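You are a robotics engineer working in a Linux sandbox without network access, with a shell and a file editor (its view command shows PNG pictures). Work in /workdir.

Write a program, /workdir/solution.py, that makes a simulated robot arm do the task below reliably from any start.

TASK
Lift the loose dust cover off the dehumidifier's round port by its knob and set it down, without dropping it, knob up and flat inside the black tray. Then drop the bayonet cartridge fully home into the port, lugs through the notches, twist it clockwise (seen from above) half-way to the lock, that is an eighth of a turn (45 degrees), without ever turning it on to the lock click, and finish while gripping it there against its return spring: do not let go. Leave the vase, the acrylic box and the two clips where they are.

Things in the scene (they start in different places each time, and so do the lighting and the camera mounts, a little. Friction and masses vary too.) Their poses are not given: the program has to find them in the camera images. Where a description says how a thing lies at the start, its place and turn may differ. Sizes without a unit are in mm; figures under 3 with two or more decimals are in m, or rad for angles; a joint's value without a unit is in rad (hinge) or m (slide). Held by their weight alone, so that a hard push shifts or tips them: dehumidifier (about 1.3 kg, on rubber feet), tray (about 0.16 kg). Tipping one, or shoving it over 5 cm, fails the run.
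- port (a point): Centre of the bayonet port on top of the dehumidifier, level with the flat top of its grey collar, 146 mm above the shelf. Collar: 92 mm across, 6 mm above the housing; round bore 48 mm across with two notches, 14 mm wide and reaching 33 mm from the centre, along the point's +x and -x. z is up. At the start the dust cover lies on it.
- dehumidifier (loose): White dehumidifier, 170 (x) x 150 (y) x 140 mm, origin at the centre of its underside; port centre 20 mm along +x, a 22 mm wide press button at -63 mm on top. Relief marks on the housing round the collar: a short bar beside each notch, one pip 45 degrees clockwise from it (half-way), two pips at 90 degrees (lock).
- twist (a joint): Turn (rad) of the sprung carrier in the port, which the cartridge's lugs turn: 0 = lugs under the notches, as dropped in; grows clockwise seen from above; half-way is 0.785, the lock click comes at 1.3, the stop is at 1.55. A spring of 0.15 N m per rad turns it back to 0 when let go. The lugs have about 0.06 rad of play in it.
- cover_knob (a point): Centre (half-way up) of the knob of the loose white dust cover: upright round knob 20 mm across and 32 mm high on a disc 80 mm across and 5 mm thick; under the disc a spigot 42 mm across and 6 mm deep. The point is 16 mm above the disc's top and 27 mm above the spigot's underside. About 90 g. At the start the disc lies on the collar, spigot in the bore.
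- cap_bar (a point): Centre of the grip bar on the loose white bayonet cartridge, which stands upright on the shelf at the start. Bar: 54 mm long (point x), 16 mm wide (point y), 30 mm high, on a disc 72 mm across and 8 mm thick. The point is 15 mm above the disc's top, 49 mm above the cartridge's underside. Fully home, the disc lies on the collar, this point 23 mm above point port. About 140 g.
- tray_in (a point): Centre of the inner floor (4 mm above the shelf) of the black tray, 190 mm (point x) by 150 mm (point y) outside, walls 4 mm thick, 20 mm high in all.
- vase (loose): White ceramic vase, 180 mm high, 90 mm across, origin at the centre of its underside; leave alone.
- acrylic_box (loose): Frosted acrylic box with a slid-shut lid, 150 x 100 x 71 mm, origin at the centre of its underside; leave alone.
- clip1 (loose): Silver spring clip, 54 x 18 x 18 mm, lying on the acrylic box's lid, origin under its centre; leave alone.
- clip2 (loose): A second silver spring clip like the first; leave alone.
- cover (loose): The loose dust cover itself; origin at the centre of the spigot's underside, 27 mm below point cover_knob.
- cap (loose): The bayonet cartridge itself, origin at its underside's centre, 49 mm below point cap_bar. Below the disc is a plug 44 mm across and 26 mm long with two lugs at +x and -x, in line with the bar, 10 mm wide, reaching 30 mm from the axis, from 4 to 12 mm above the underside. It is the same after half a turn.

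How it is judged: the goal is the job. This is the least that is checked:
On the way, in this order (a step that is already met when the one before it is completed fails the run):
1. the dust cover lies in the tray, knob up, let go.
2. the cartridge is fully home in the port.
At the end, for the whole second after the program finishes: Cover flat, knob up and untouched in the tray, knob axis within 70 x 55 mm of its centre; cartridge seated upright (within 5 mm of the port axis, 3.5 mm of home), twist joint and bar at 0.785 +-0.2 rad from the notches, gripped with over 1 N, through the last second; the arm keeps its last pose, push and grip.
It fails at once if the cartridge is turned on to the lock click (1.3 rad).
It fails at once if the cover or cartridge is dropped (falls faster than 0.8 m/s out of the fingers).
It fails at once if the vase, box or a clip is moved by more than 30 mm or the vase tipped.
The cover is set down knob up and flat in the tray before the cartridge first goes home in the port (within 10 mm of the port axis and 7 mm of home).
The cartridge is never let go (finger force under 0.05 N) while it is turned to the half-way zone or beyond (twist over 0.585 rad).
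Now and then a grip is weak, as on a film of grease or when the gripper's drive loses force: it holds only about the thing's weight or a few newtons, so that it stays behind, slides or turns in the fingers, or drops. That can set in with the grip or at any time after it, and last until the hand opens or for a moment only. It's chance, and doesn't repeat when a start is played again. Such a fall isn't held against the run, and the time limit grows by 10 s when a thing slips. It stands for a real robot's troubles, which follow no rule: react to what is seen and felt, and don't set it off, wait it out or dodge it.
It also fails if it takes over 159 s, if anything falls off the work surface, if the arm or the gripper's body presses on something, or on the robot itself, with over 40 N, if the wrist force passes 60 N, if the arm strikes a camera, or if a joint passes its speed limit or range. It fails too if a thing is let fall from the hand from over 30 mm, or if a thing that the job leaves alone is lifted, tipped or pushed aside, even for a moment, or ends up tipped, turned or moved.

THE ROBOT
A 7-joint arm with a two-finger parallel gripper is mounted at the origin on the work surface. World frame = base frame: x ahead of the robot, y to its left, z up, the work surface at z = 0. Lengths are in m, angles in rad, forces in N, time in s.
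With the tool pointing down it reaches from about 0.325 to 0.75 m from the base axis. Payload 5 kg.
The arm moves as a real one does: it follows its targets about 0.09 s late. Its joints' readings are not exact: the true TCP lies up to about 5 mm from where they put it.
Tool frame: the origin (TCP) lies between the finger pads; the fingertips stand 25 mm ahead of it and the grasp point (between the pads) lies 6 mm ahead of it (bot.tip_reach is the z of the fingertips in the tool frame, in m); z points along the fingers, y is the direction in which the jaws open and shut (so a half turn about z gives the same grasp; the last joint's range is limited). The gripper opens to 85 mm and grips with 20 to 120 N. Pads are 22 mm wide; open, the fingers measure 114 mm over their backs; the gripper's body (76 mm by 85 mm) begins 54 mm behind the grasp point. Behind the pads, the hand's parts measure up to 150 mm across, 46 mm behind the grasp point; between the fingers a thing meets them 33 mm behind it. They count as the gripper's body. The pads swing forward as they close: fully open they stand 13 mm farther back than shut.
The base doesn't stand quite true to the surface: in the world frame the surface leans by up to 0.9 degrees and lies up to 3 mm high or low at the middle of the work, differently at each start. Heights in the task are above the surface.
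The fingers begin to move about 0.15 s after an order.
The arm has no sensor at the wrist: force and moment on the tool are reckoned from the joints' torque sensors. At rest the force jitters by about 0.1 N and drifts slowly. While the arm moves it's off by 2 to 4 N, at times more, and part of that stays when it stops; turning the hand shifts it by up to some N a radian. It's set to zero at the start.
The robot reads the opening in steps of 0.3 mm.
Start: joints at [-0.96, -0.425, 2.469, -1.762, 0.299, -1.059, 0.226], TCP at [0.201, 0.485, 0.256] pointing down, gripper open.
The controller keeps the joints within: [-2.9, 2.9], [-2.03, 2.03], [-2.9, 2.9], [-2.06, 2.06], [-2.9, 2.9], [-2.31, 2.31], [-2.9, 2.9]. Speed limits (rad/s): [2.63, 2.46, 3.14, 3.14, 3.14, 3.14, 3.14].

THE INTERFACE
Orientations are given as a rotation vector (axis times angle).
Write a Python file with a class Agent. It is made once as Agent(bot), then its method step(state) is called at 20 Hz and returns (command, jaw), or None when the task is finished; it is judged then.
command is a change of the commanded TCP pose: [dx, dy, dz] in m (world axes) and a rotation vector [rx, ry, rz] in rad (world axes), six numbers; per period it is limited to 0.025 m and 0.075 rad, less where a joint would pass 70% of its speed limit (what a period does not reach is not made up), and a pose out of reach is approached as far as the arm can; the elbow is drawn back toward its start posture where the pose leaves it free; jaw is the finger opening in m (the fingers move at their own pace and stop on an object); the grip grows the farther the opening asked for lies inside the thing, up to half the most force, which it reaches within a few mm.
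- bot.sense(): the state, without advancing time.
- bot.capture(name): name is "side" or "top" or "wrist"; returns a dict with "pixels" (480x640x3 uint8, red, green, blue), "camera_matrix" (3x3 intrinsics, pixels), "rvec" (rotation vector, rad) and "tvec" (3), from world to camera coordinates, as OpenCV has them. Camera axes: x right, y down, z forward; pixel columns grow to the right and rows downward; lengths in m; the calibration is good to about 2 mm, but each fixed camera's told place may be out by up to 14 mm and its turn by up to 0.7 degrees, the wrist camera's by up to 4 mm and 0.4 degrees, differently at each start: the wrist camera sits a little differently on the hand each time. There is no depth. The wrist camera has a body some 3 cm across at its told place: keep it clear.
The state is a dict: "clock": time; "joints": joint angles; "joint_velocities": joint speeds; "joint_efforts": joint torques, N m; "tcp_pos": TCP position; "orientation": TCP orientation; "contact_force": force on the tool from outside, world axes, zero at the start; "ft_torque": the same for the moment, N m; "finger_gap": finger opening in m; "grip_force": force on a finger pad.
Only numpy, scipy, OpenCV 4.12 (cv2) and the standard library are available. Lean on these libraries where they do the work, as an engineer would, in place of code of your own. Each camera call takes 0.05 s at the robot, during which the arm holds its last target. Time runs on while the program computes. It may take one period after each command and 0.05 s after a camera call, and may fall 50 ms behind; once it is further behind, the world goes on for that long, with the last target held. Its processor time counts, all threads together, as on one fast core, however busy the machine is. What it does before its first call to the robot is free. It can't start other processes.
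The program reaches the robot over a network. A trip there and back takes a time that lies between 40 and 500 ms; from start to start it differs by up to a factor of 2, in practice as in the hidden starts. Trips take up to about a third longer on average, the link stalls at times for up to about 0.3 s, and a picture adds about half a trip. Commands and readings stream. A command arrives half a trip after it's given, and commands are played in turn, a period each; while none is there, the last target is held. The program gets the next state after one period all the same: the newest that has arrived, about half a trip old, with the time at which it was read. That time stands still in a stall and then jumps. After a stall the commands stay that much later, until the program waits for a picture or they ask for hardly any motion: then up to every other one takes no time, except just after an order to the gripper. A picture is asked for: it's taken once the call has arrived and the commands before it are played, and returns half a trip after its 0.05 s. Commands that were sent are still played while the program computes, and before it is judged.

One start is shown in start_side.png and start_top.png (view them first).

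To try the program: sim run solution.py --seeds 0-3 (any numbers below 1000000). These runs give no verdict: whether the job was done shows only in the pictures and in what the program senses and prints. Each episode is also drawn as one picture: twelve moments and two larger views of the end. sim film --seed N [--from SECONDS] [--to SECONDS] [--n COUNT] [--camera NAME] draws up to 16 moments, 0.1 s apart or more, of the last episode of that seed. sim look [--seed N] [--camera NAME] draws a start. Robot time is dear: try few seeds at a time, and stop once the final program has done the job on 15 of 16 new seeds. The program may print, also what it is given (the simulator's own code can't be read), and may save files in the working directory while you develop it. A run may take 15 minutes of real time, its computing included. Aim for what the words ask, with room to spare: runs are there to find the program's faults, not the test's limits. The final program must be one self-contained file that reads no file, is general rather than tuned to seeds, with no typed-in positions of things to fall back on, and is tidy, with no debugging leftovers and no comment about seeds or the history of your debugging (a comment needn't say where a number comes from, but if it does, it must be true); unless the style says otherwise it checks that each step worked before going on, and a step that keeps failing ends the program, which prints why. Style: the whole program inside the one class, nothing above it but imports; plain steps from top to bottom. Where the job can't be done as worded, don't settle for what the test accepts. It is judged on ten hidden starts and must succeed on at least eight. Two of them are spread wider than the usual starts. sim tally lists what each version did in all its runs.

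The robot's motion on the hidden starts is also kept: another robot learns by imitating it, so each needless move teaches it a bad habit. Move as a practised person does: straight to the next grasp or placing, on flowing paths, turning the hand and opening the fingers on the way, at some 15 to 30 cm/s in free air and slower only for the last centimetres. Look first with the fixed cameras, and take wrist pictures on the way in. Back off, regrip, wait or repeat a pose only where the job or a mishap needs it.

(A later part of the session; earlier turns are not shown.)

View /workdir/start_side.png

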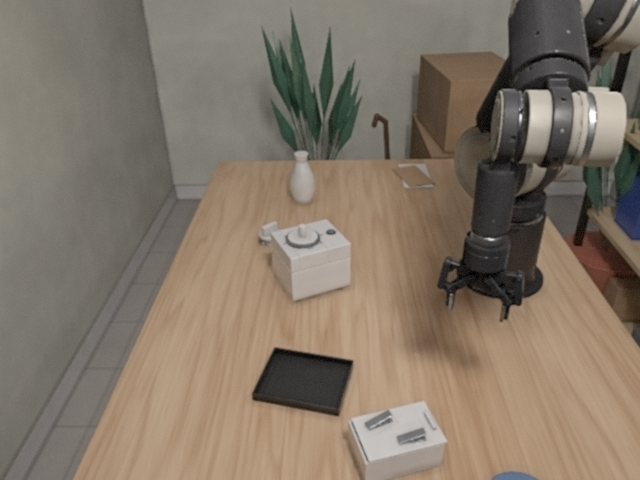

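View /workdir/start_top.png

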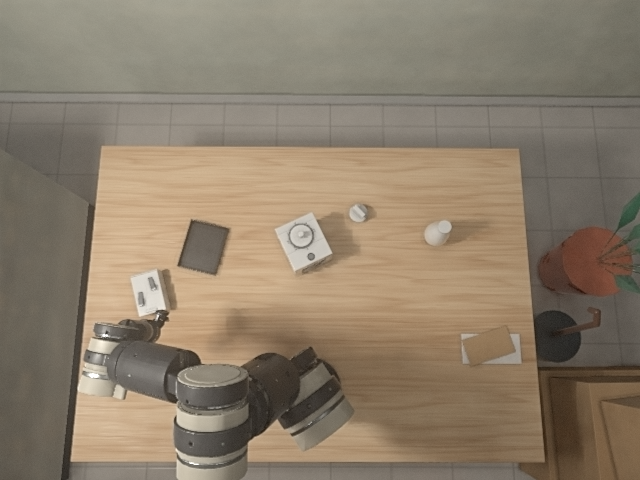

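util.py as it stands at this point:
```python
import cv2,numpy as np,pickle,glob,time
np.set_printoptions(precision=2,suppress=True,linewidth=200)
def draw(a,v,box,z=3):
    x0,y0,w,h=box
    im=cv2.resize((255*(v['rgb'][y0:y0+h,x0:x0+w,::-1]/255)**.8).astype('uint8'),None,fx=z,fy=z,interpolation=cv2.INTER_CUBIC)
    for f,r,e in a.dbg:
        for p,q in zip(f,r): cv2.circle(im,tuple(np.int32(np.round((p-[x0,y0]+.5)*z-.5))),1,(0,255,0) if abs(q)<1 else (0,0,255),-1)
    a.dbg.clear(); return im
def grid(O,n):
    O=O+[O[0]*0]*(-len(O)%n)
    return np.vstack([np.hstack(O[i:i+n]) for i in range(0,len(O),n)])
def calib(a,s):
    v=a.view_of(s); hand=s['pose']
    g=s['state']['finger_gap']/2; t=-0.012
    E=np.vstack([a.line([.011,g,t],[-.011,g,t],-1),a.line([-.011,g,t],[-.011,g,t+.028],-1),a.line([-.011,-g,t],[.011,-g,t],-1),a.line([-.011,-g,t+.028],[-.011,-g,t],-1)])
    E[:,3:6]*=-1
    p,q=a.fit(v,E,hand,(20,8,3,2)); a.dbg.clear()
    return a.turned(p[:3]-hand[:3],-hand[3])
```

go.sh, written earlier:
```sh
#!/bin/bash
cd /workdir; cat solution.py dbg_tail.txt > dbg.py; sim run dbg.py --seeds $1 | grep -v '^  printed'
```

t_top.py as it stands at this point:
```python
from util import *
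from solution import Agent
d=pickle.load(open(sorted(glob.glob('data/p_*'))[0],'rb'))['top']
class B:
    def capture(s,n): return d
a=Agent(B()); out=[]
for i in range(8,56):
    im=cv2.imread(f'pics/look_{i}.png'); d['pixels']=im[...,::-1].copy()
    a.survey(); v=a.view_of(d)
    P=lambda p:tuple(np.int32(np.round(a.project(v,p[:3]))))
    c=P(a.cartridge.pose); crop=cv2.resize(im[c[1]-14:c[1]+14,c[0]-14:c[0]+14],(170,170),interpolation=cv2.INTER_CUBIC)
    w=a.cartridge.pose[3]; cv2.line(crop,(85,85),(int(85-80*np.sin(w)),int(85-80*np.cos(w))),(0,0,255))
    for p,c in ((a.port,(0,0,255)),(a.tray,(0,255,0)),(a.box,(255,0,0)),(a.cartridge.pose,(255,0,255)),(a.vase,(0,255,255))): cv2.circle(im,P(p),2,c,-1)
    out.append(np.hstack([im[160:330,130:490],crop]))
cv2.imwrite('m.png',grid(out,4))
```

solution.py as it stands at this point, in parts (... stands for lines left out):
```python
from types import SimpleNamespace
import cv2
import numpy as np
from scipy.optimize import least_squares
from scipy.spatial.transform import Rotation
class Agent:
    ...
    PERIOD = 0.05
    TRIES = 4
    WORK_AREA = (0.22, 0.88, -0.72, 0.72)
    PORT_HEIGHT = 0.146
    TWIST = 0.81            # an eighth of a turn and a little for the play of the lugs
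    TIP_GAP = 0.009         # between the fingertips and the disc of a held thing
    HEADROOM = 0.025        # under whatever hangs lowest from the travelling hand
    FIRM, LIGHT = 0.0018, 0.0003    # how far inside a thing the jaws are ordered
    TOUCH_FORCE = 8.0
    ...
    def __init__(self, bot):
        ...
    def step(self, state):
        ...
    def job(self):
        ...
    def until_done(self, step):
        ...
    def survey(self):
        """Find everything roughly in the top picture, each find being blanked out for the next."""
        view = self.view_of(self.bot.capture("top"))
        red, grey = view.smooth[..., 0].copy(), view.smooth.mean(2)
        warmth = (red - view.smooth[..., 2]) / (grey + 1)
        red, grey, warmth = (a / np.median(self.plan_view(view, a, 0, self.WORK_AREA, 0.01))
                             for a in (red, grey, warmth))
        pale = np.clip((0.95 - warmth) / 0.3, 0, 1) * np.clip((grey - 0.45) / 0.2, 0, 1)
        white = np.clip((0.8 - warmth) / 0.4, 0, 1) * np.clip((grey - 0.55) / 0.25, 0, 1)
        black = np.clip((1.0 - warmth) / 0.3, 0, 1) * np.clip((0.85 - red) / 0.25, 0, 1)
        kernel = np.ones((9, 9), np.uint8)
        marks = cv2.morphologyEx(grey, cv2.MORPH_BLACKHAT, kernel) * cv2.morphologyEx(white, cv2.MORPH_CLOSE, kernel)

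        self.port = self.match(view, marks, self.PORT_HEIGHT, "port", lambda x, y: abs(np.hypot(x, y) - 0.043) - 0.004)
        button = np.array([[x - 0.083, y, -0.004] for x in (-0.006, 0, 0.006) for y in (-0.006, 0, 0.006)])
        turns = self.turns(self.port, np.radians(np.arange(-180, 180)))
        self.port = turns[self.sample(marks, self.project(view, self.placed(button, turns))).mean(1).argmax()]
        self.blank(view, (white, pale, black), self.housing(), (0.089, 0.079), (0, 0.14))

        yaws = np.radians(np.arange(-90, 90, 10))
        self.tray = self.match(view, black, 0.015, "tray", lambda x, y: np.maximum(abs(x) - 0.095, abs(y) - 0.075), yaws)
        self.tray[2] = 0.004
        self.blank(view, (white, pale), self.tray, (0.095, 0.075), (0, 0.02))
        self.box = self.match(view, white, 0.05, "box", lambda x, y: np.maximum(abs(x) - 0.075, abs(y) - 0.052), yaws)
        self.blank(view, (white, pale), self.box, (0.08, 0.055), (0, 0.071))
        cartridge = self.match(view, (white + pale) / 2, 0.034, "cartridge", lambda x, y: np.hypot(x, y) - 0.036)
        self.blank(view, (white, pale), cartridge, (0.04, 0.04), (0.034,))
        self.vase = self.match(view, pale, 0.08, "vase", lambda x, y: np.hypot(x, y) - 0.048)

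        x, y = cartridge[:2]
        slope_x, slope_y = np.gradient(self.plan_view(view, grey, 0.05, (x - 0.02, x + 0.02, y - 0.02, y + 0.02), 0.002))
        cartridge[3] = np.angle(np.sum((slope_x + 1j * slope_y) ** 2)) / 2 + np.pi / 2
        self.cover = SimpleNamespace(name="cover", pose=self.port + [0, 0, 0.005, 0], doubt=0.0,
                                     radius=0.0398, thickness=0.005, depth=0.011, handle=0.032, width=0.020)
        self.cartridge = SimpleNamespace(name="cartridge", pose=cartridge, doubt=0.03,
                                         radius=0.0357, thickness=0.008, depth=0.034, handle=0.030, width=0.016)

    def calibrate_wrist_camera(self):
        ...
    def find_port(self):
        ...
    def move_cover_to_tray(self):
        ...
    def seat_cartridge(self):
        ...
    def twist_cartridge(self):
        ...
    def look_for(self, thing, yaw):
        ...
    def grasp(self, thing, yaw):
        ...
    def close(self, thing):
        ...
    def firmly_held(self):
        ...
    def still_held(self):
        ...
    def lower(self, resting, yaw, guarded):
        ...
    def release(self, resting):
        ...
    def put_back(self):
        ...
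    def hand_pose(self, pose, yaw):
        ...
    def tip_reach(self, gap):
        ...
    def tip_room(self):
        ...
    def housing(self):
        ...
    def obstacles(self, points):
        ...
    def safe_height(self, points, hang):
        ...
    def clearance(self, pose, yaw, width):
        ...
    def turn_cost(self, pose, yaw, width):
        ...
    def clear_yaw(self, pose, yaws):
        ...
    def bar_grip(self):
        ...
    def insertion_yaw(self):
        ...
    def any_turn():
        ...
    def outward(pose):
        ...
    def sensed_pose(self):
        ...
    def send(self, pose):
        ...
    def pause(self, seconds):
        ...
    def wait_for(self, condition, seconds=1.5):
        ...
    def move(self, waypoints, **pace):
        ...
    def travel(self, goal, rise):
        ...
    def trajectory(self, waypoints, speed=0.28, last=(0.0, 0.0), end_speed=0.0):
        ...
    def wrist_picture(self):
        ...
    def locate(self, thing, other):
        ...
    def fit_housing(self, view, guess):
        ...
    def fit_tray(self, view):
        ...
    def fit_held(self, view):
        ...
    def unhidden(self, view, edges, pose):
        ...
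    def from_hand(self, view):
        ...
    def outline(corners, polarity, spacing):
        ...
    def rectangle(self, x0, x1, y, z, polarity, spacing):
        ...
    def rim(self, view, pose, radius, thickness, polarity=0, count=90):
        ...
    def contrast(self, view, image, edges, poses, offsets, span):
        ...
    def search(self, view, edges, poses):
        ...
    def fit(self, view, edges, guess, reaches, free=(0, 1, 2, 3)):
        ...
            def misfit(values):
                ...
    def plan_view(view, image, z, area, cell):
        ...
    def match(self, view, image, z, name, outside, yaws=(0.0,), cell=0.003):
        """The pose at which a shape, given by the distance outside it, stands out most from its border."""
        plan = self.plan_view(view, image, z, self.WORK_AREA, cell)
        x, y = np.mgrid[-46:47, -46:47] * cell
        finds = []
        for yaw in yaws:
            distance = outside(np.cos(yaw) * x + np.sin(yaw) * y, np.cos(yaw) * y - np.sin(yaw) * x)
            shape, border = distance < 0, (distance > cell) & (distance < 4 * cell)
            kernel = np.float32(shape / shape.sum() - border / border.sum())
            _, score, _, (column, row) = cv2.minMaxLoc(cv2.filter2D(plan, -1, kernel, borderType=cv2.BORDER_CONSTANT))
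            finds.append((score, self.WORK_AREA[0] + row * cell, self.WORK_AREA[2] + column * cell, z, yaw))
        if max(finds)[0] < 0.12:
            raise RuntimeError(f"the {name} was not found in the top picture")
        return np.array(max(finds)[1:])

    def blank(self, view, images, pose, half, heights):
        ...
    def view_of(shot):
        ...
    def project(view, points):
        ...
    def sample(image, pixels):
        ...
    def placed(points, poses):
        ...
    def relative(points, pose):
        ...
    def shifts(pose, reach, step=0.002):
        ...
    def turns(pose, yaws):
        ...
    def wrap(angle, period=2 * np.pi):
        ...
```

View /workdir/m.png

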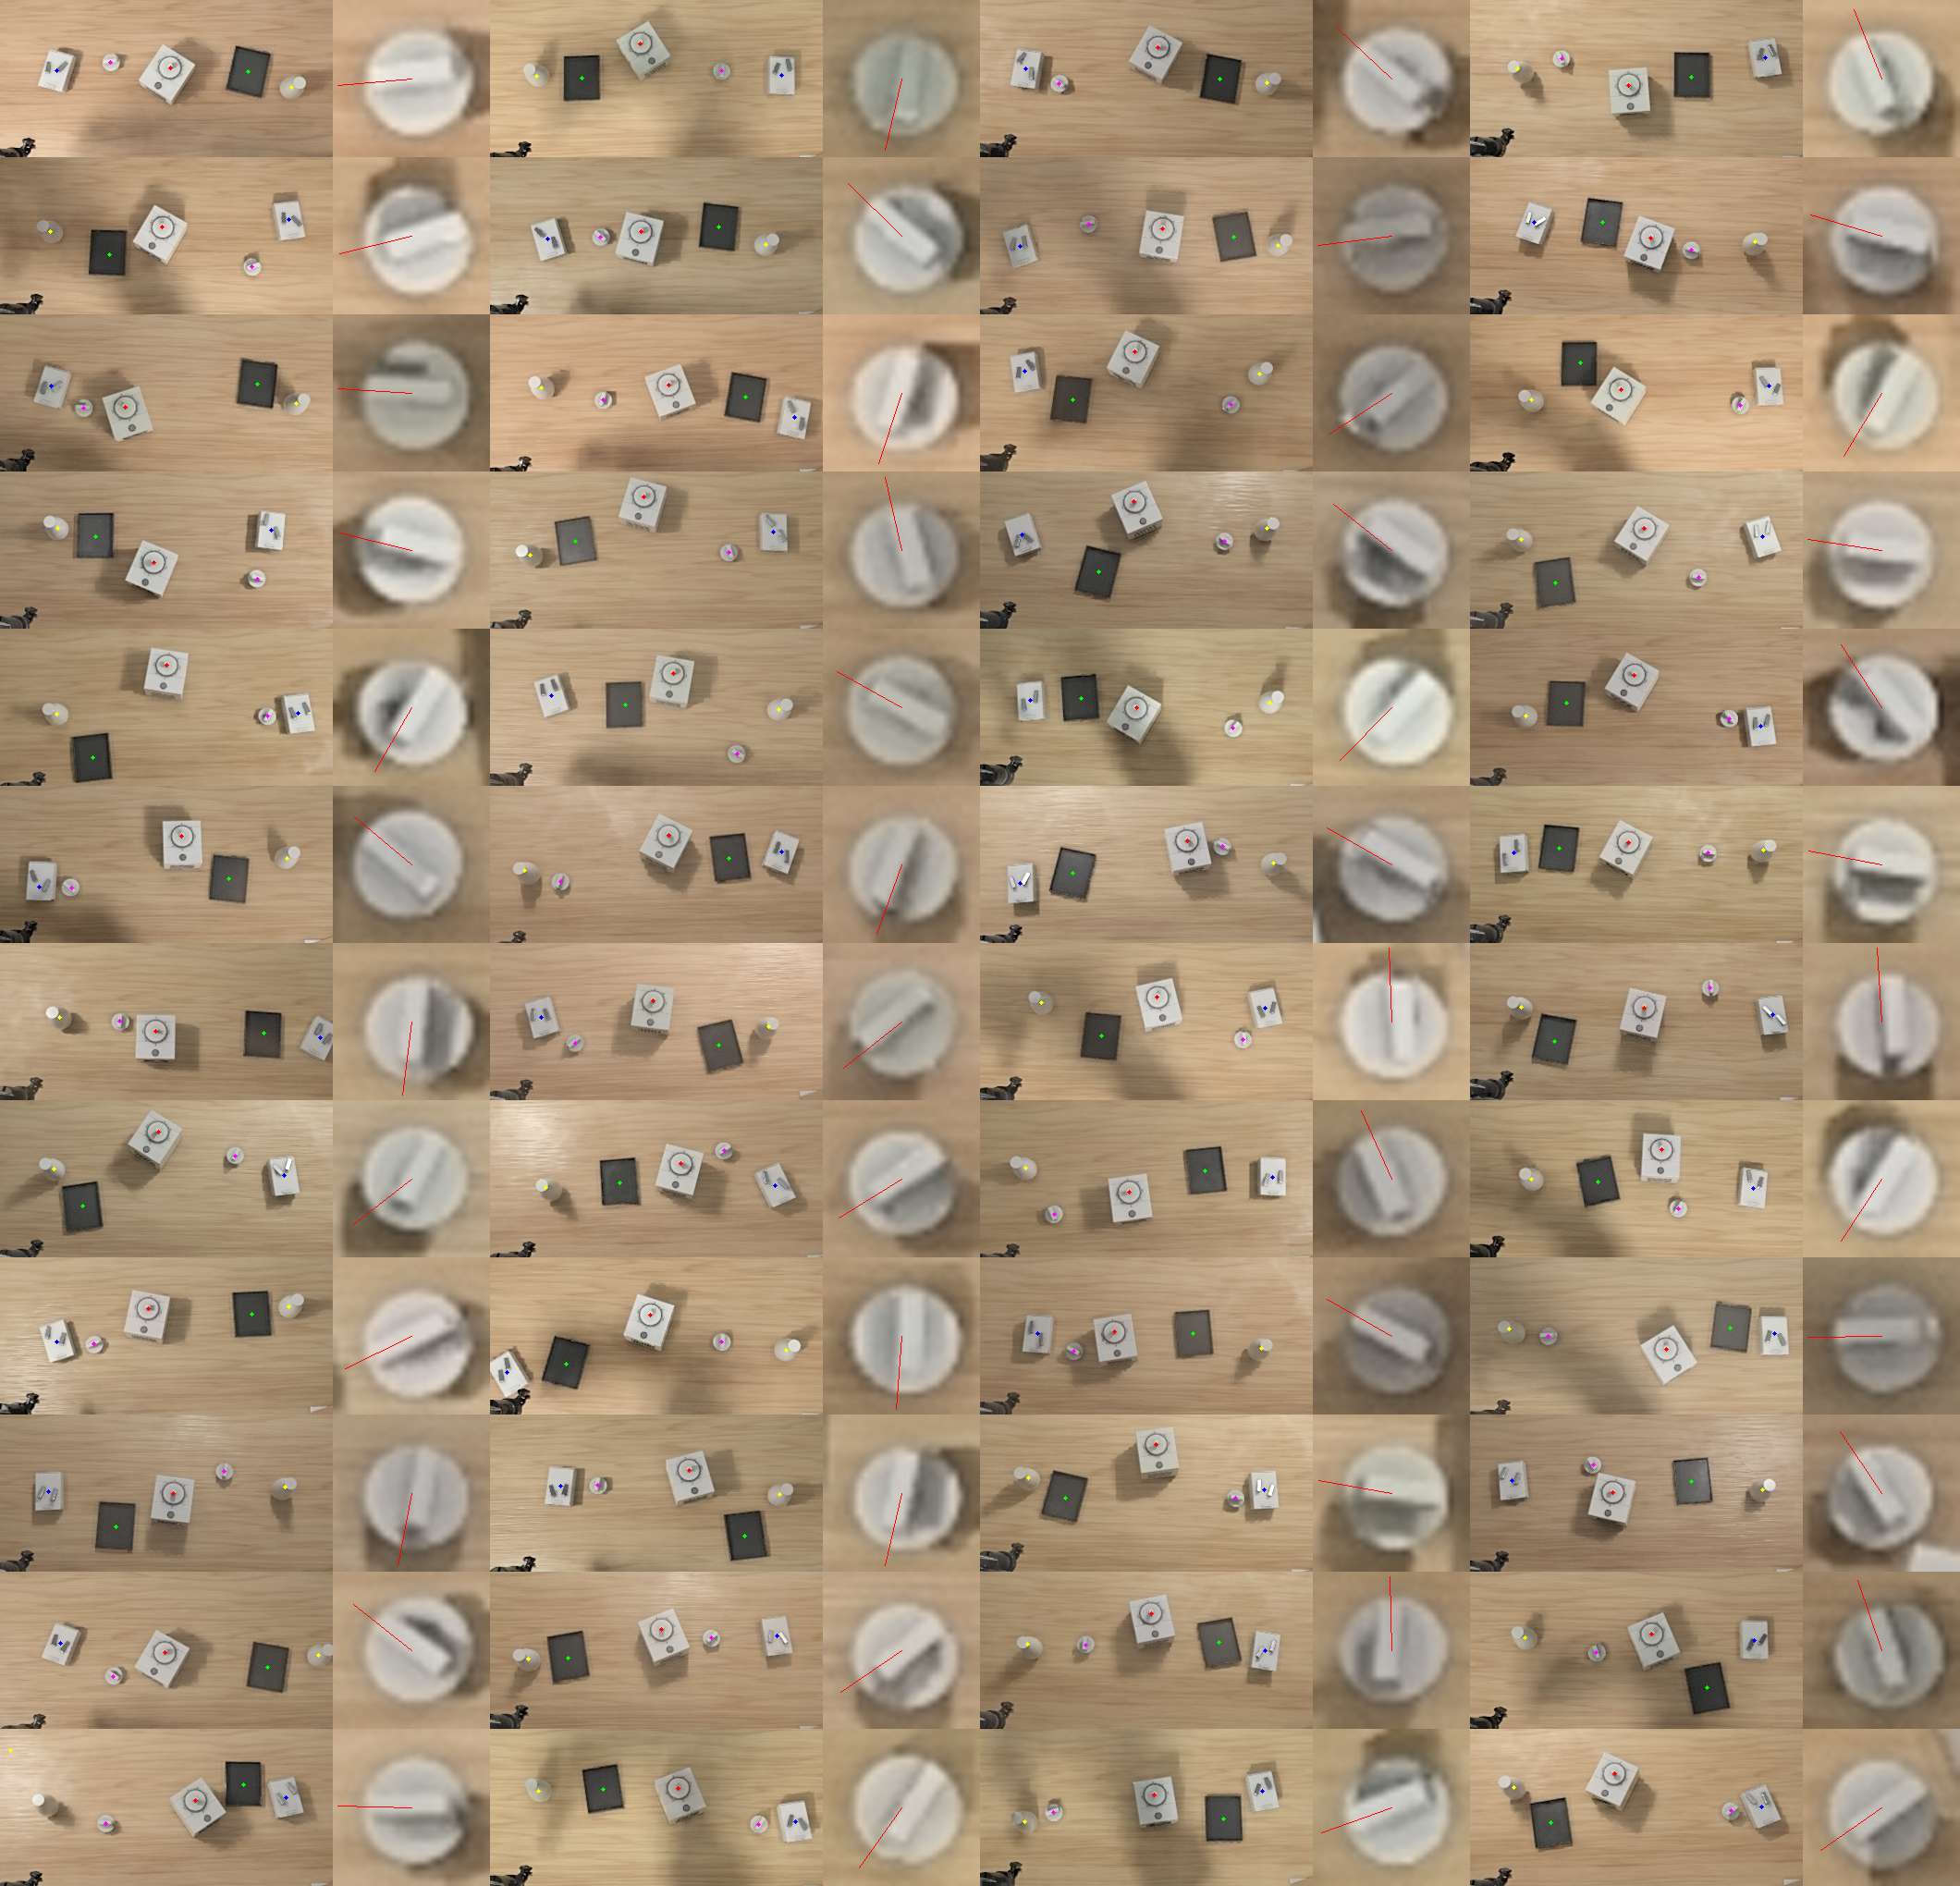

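```bash
cd /workdir; sed -i 's/borderType=cv2.BORDER_CONSTANT/borderType=cv2.BORDER_REPLICATE/; s/self.match(view, pale, 0.08, "vase"/self.match(view, (white + pale) \/ 2, 0.085, "vase"/' solution.py
cat > t_top2.py <<'E'
from util import *
from solution import Agent
d=pickle.load(open(sorted(glob.glob('data/p_*'))[0],'rb'))['top']
class B:
    def capture(s,n): return d
a=Agent(B())
mm=cv2.minMaxLoc; L=[]
def spy(x):
    r=mm(x); y=x.copy(); cv2.circle(y,r[3],25,-1,-1); L.append((r[1],y.max())); return r
cv2.minMaxLoc=spy
for i in range(8,56):
    im=cv2.imread(f'pics/look_{i}.png'); d['pixels']=im[...,::-1].copy(); L.clear()
    a.survey(); print(i-8,np.array([L[0],max(L[1:19]),max(L[19:37]),L[-2],L[-1]]).ravel(),a.vase[:2])
E
python3 t_top2.py; ./go.sh 0-3
```

```text
0 [0.27 0.07 0.84 0.35 0.65 0.42 0.8  0.55 0.7  0.17] [ 0.46 -0.47]
1 [0.25 0.08 0.81 0.33 0.74 0.4  0.87 0.53 0.68 0.04] [0.54 0.52]
2 [0.3  0.08 0.8  0.31 0.68 0.41 0.83 0.55 0.7  0.15] [ 0.48 -0.45]
3 [0.26 0.06 0.87 0.37 0.71 0.26 0.89 0.59 0.52 0.13] [0.56 0.52]
4 [0.3  0.07 0.8  0.35 0.79 0.3  0.83 0.57 0.57 0.09] [0.55 0.51]
5 [0.28 0.09 0.85 0.35 0.75 0.41 0.84 0.55 0.74 0.21] [ 0.47 -0.4 ]
6 [0.26 0.06 0.88 0.35 0.8  0.38 0.87 0.53 0.65 0.03] [ 0.46 -0.5 ]
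7 [0.29 0.08 0.92 0.37 0.77 0.33 0.85 0.57 0.71 0.14] [ 0.47 -0.44]
8 [0.25 0.06 0.84 0.33 0.6  0.37 0.84 0.53 0.67 0.07] [ 0.46 -0.49]
9 [0.26 0.06 0.84 0.33 0.73 0.35 0.81 0.55 0.64 0.1 ] [0.54 0.51]
10 [0.29 0.09 0.82 0.32 0.71 0.43 0.84 0.55 0.71 0.1 ] [ 0.58 -0.43]
11 [0.27 0.07 0.81 0.32 0.81 0.38 0.83 0.57 0.69 0.05] [0.49 0.46]
12 [0.31 0.07 0.78 0.31 0.82 0.43 0.83 0.55 0.69 0.17] [0.61 0.48]
13 [0.27 0.07 0.83 0.37 0.76 0.32 0.87 0.48 0.5  0.16] [0.51 0.56]
14 [0.3  0.08 0.82 0.35 0.69 0.32 0.74 0.55 0.63 0.14] [ 0.59 -0.46]
15 [0.27 0.07 0.86 0.34 0.79 0.34 0.84 0.58 0.58 0.12] [0.57 0.51]
16 [0.29 0.08 0.81 0.38 0.72 0.41 0.77 0.55 0.67 0.19] [0.49 0.48]
17 [0.23 0.07 0.9  0.35 0.76 0.4  0.91 0.54 0.71 0.13] [ 0.49 -0.46]
18 [0.23 0.05 0.79 0.33 0.67 0.45 0.79 0.53 0.7  0.15] [ 0.52 -0.46]
19 [0.32 0.08 0.83 0.34 0.75 0.41 0.8  0.56 0.69 0.07] [0.49 0.48]
20 [0.31 0.08 0.89 0.36 0.6  0.42 0.82 0.61 0.67 0.46] [ 0.53 -0.46]
21 [0.24 0.09 0.85 0.34 0.81 0.29 0.79 0.59 0.57 0.16] [0.5  0.57]
22 [0.29 0.08 0.85 0.35 0.75 0.34 0.86 0.57 0.65 0.12] [ 0.51 -0.48]
23 [0.29 0.07 0.85 0.35 0.66 0.33 0.67 0.57 0.65 0.19] [ 0.56 -0.49]
24 [0.28 0.08 0.79 0.3  0.8  0.29 0.78 0.45 0.47 0.21] [0.55 0.48]
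25 [0.22 0.06 0.84 0.34 0.81 0.28 0.82 0.63 0.52 0.14] [ 0.48 -0.41]
26 [0.27 0.07 0.73 0.29 0.77 0.37 0.79 0.56 0.68 0.14] [0.6  0.47]
27 [0.27 0.07 0.85 0.35 0.81 0.37 0.8  0.55 0.66 0.16] [0.58 0.51]
28 [0.28 0.06 0.85 0.34 0.79 0.38 0.7  0.57 0.61 0.14] [0.56 0.49]
29 [0.28 0.08 0.83 0.34 0.68 0.27 0.84 0.53 0.5  0.13] [0.48 0.48]
30 [0.26 0.07 0.85 0.34 0.7  0.44 0.85 0.54 0.67 0.18] [0.57 0.53]
31 [0.29 0.08 0.87 0.37 0.84 0.41 0.82 0.55 0.72 0.17] [0.52 0.46]
32 [0.24 0.07 0.82 0.34 0.64 0.4  0.74 0.54 0.69 0.24] [ 0.62 -0.47]
33 [0.27 0.08 0.79 0.34 0.59 0.41 0.84 0.55 0.71 0.11] [ 0.44 -0.48]
34 [0.26 0.07 0.87 0.34 0.72 0.23 0.86 0.63 0.55 0.14] [ 0.45 -0.43]
35 [0.23 0.06 0.9  0.38 0.66 0.32 0.87 0.59 0.52 0.06] [0.55 0.55]
36 [0.29 0.07 0.84 0.34 0.7  0.33 0.71 0.57 0.67 0.14] [ 0.53 -0.44]
37 [0.29 0.08 0.84 0.32 0.66 0.4  0.82 0.56 0.68 0.22] [ 0.49 -0.46]
38 [0.26 0.06 0.84 0.36 0.78 0.32 0.78 0.56 0.56 0.13] [0.59 0.53]
39 [0.32 0.08 0.69 0.3  0.73 0.31 0.86 0.41 0.43 0.2 ] [ 0.53 -0.49]
40 [0.27 0.09 0.82 0.33 0.81 0.42 0.76 0.55 0.64 0.1 ] [ 0.47 -0.58]
41 [0.24 0.07 0.85 0.35 0.83 0.37 0.69 0.55 0.63 0.13] [0.49 0.56]
42 [0.26 0.07 0.89 0.37 0.84 0.32 0.78 0.59 0.61 0.14] [0.54 0.51]
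43 [0.24 0.08 0.75 0.3  0.6  0.4  0.86 0.54 0.67 0.08] [0.57 0.49]
44 [0.27 0.07 0.8  0.3  0.71 0.27 0.77 0.31 0.25 0.15] [0.56 0.56]
45 [0.23 0.07 0.83 0.35 0.62 0.39 0.86 0.52 0.63 0.14] [0.59 0.51]
46 [0.27 0.08 0.9  0.37 0.66 0.29 0.74 0.54 0.57 0.16] [0.47 0.53]
47 [0.26 0.07 0.86 0.36 0.68 0.36 0.78 0.49 0.5  0.12] [0.62 0.55]
seed 0: ran (27.64 s, 0.32 s of it while the program computed)
  peaks (forces smoothed over 0.04 s; joint_speed as a share of its limit): {'wrist_N': 40.13, 'joint_speed': 0.39}
    data/r_1799217862646125392
      1.6 calibrate_wrist_camera [-1.7 -0.6  1.6  9.7] d [-1.7 -0.6  1.6  9.7] q 0.99 err [0. 0. 0. 0.]
      5.2 fit_housing [ 546.2  -14.2  149.7 -577.6] d [ 0.2  1.8  3.7 -1.7] q 0.89 err [0.2 2.6 1.4 3.7]
      5.2 locate [544.8 -14.9 152.5   0. ] d [-1.4 -0.7 -2.2  0. ] q 0.85 err [0.2 2.6 1.4 3.7]
      close 7.0 True 28.7 N 19.2 mm room 12 q1 -2.25 q7 0.09
      9.9 fit_tray [ 559.9 -336.5    6.9 -288.1] d [ -1.2  -1.3  -0.9 -19.1] q 0.38 err [ 4.3  1.1  8.1 -0.5]
      9.9 fit_held [  0.8   0.1 -32.4   0. ] d [0.8 0.1 2.2 0. ] q 0.92 err [ 4.3  1.1  8.1 -0.5]
      lower 9.9-11.2 True touch at -1.2 cmd -0.1 dF [-1.9  0.2 -2.7] grip 6.2 delay 0.63
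      15.6 locate [595.8 233.1  37.9   0. ] d [-0.4 -0.8  0.1  0. ] q 0.93 err [ 0.6  0.1  2.1 -1. ]
      15.6 locate [ 595.8  233.1   37.9 1742.9] d [ 0.   0.   0.  -2.4] q 0.61 err [ 0.6  0.1  2.1 -1. ]
      close 17.6 True 22.7 N 15.7 mm room 93 q1 -2.02 q7 1.70
      20.3 fit_housing [ 545.6  -13.2  148.5 -585.8] d [-0.6  1.  -1.3 -8.2] q 0.89 err [-0.   0.8 -0.4  2. ]
      20.3 fit_held [  1.7  -0.5 -33.8   0. ] d [-0.3 -0.5 -1.   0. ] q 0.82 err [-0.   0.8 -0.4  2. ]
      lower 20.3-23.8 True touch at -0.5 cmd -1.7 dF [-3.4 -0.8 13.1] grip 15.8 delay 0.63
      close 24.0 True 15.7 N 15.7 mm room 69 q1 -2.29 q7 0.75
      26.1 fit_housing [ 546.1  -13.4  149.2 -580.1] d [ 0.4 -0.2  0.7  5.7] q 0.69 err [0.3 0.7 0.7 0.2]
    Done: the cover is in the tray and the cartridge is held half-way to the lock.
seed 1: stopped at 20.36 s: the force at the wrist passed 60 N (20.36 s, 0.17 s of it while the program computed)
  peaks (forces smoothed over 0.04 s; joint_speed as a share of its limit): {'wrist_N': 61.12, 'joint_speed': 0.28}
    data/r_1799217863511836223
      1.2 calibrate_wrist_camera [-6.9  0.3 -5.  29.6] d [-6.9  0.3 -5.  29.6] q 0.60 err [0. 0. 0. 0.]
      4.6 fit_housing [660.   71.5 151.  534.6] d [  4.    2.5   5.  -23.9] q 0.77 err [-0.1  2.6  2.8  2.9]
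      4.6 locate [659.7  70.6 155.1   0. ] d [-0.3 -0.9 -0.9  0. ] q 1.00 err [-0.1  2.6  2.8  2.9]
      close 6.2 True 19.5 N 19.2 mm room 13 q1 -2.36 q7 0.09
      8.7 fit_tray [549.8 328.4   8.7  37.4] d [-2.2 -1.1 -0.3 37.4] q 0.60 err [ 0.5  0.7  2.2 -0.9]
      8.7 fit_held [ -0.9   1.9 -35.7   0. ] d [1.1 1.9 6.  0. ] q 0.66 err [ 0.5  0.7  2.2 -0.9]
      lower 8.7-9.8 True touch at -1.0 cmd -0.9 dF [-0.6 -0.4  0.4] grip 4.7 delay 0.52
      14.0 locate [ 563.2 -262.1   37.9    0. ] d [-0.8 -0.6 -1.1  0. ] q 0.87 err [1.  2.3 1.4 3.5]
      14.0 locate [ 563.2 -262.1   37.9 3003. ] d [0. 0. 0. 1.] q 0.64 err [1.  2.3 1.4 3.5]
      close 15.9 True 31.3 N 15.4 mm room 109 q1 -2.86 q7 -0.25
      18.6 fit_housing [658.2  72.8 150.4 539. ] d [-1.8  1.3 -0.6  4.4] q 0.80 err [0.1 0.  1.5 0.1]
      18.6 fit_held [ -2.9   0.5 -39.2   0. ] d [0.1 0.5 1.6 0. ] q 0.59 err [0.1 0.  1.5 0.1]
      lower 18.6-20.1 True touch at 19.4 cmd 12.3 dF [-1.3 -6.1 29.3] grip 17.0 delay 0.52
    20.1 s: the cartridge caught on the way into the port
seed 2: ran (30.61 s, 0.14 s of it while the program computed)
  peaks (forces smoothed over 0.04 s; joint_speed as a share of its limit): {'wrist_N': 45.52, 'joint_speed': 0.32}
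    data/r_1799217863083193436
      1.1 calibrate_wrist_camera [-2.6 -0.1  0.4 -3.3] d [-2.6 -0.1  0.4 -3.3] q 0.99 err [0. 0. 0. 0.]
      4.7 fit_housing [ 630.7  -43.4  147.2 -491.1] d [ 0.7  1.6  1.2 -2.4] q 0.93 err [0.5 2.3 2.7 2.6]
      4.7 locate [629.  -43.8 149.3   0. ] d [-1.7 -0.5 -3.   0. ] q 0.85 err [0.5 2.3 2.7 2.6]
      close 6.3 True 28.2 N 19.2 mm room 11 q1 -2.48 q7 0.10
      8.8 fit_tray [ 534.  -311.    -0.7 -177.8] d [-0.7  2.4 -5.9 36.7] q 0.84 err [ 1.6  0.3  2.9 -0.1]
      8.8 fit_held [  0.5  -0.  -31.1   0. ] d [ 0.5 -0.   1.6  0. ] q 0.82 err [ 1.6  0.3  2.9 -0.1]
      lower 8.8-9.7 True touch at -0.6 cmd 0.7 dF [-1.2  4.2 23.9] grip 11.3 delay 0.45
      14.2 locate [498.9 360.5  33.9   0. ] d [-0.8 -1.1 -1.3  0. ] q 0.92 err [ 0.2  0.3  1.5 -0.5]
      14.2 locate [498.9 360.5  33.9 953. ] d [ 0.   0.   0.  45.4] q 0.70 err [ 0.2  0.3  1.5 -0.5]
      close 16.0 True 21.6 N 15.7 mm room 40 q1 -1.83 q7 -0.21
      19.1 fit_housing [ 630.9  -42.5  145.4 -493. ] d [ 0.2  0.9 -1.9 -1.9] q 0.81 err [-0.1  2.1  1.4  2.2]
      19.1 fit_held [  0.1  -0.2 -31.2   0. ] d [-0.9 -0.2 -1.4  0. ] q 0.92 err [-0.1  2.1  1.4  2.2]
      lower 19.1-22.5 True touch at 0.5 cmd -0.9 dF [-2.5 -3.6 19.9] grip 19.4 delay 0.45
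      close 22.7 True 22.7 N 15.7 mm room 23 q1 -2.49 q7 0.55
      24.5 fit_housing [ 631.2  -42.   144.9 -492.6] d [ 0.2  0.5 -0.5  0.4] q 0.70 err [-0.1  0.6  0.4  0.4]
    26.5 s: the grip gave way against the spring
      close 27.3 True 30.7 N 15.4 mm room 23 q1 -2.52 q7 0.61
      29.1 fit_housing [ 631.3  -42.   144.8 -493.5] d [ 0.4  0.5 -0.6 -0.4] q 0.73 err [-0.3  0.2  0.4  0.5]
    Done: the cover is in the tray and the cartridge is held half-way to the lock.
seed 3: stopped at 29.42 s: the force at the wrist passed 60 N (29.42 s, 0.4 s of it while the program computed)
  peaks (forces smoothed over 0.04 s; joint_speed as a share of its limit): {'wrist_N': 61.58, 'joint_speed': 0.49}
    data/r_1799217862700478559
      1.4 calibrate_wrist_camera [0.7 0.4 2.1 3.6] d [0.7 0.4 2.1 3.6] q 0.97 err [0. 0. 0. 0.]
      4.5 fit_housing [458.5  59.6 143.5 102. ] d [-1.5  0.6 -2.5 14.7] q 0.93 err [-0.3  2.4  0.4  4.4]
      4.5 locate [457.8  59.4 147.6   0. ] d [-0.7 -0.2 -1.   0. ] q 0.99 err [-0.3  2.4  0.4  4.4]
      close 6.3 True 26.3 N 19.2 mm room 13 q1 -1.81 q7 -0.16
    7.4 s: the cover slipped out of the fingers
      9.3 locate [456.8  56.7 146.8   0. ] d [ 0.3 -0.8 -1.7  0. ] q 1.00 err [ 0.3 -1.5  0.5 -3.8]
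      close 11.1 True 26.9 N 19.2 mm room 12 q1 -1.81 q7 -0.17
    12.1 s: the cover slipped out of the fingers
      14.1 locate [458.1  56.1 147.2   0. ] d [-0.3  0.5 -1.3  0. ] q 0.99 err [ 0.3 -1.5  0.5 -3.8]
      close 15.8 True 26.8 N 19.2 mm room 13 q1 -1.82 q7 -0.15
      18.3 fit_tray [ 528.5 -197.9    1.7    2.4] d [1.  0.5 0.2 2.4] q 0.88 err [2.  2.6 2.6 2.8]
      18.3 fit_held [  0.5   0.3 -32.3   0. ] d [0.5 0.3 2.3 0. ] q 0.90 err [2.  2.6 2.6 2.8]
      lower 18.3-19.4 True touch at -1.0 cmd -0.3 dF [-5.6 -0.2 11.5] grip 8.5 delay 0.54
      23.5 locate [583.  349.7  32.6   0. ] d [-0.5 -0.9  1.1  0. ] q 0.92 err [ 0.3  0.5  2.7 -0.4]
      23.5 locate [583.  349.7  32.6 477.2] d [ 0.   0.   0.  23.4] q 0.74 err [ 0.3  0.5  2.7 -0.4]
      close 25.3 True 22.6 N 15.7 mm room 50 q1 -2.00 q7 0.20
      28.0 fit_housing [458.1  59.2 142.5  98.2] d [-0.4 -0.3 -1.1 -3.8] q 0.92 err [-0.1  0.  -0.6  0.9]
      28.0 fit_held [ -0.6  -0.3 -33.6   0. ] d [-0.6 -0.3 -0.8  0. ] q 0.90 err [-0.1  0.  -0.6  0.9]
seed 0 drawn, picture: /workdir/pics/film_17_0.png
seed 1 drawn, picture: /workdir/pics/film_17_1.png
seed 2 drawn, picture: /workdir/pics/film_17_2.png
seed 3 drawn, picture: /workdir/pics/film_17_3.png
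4 run
```

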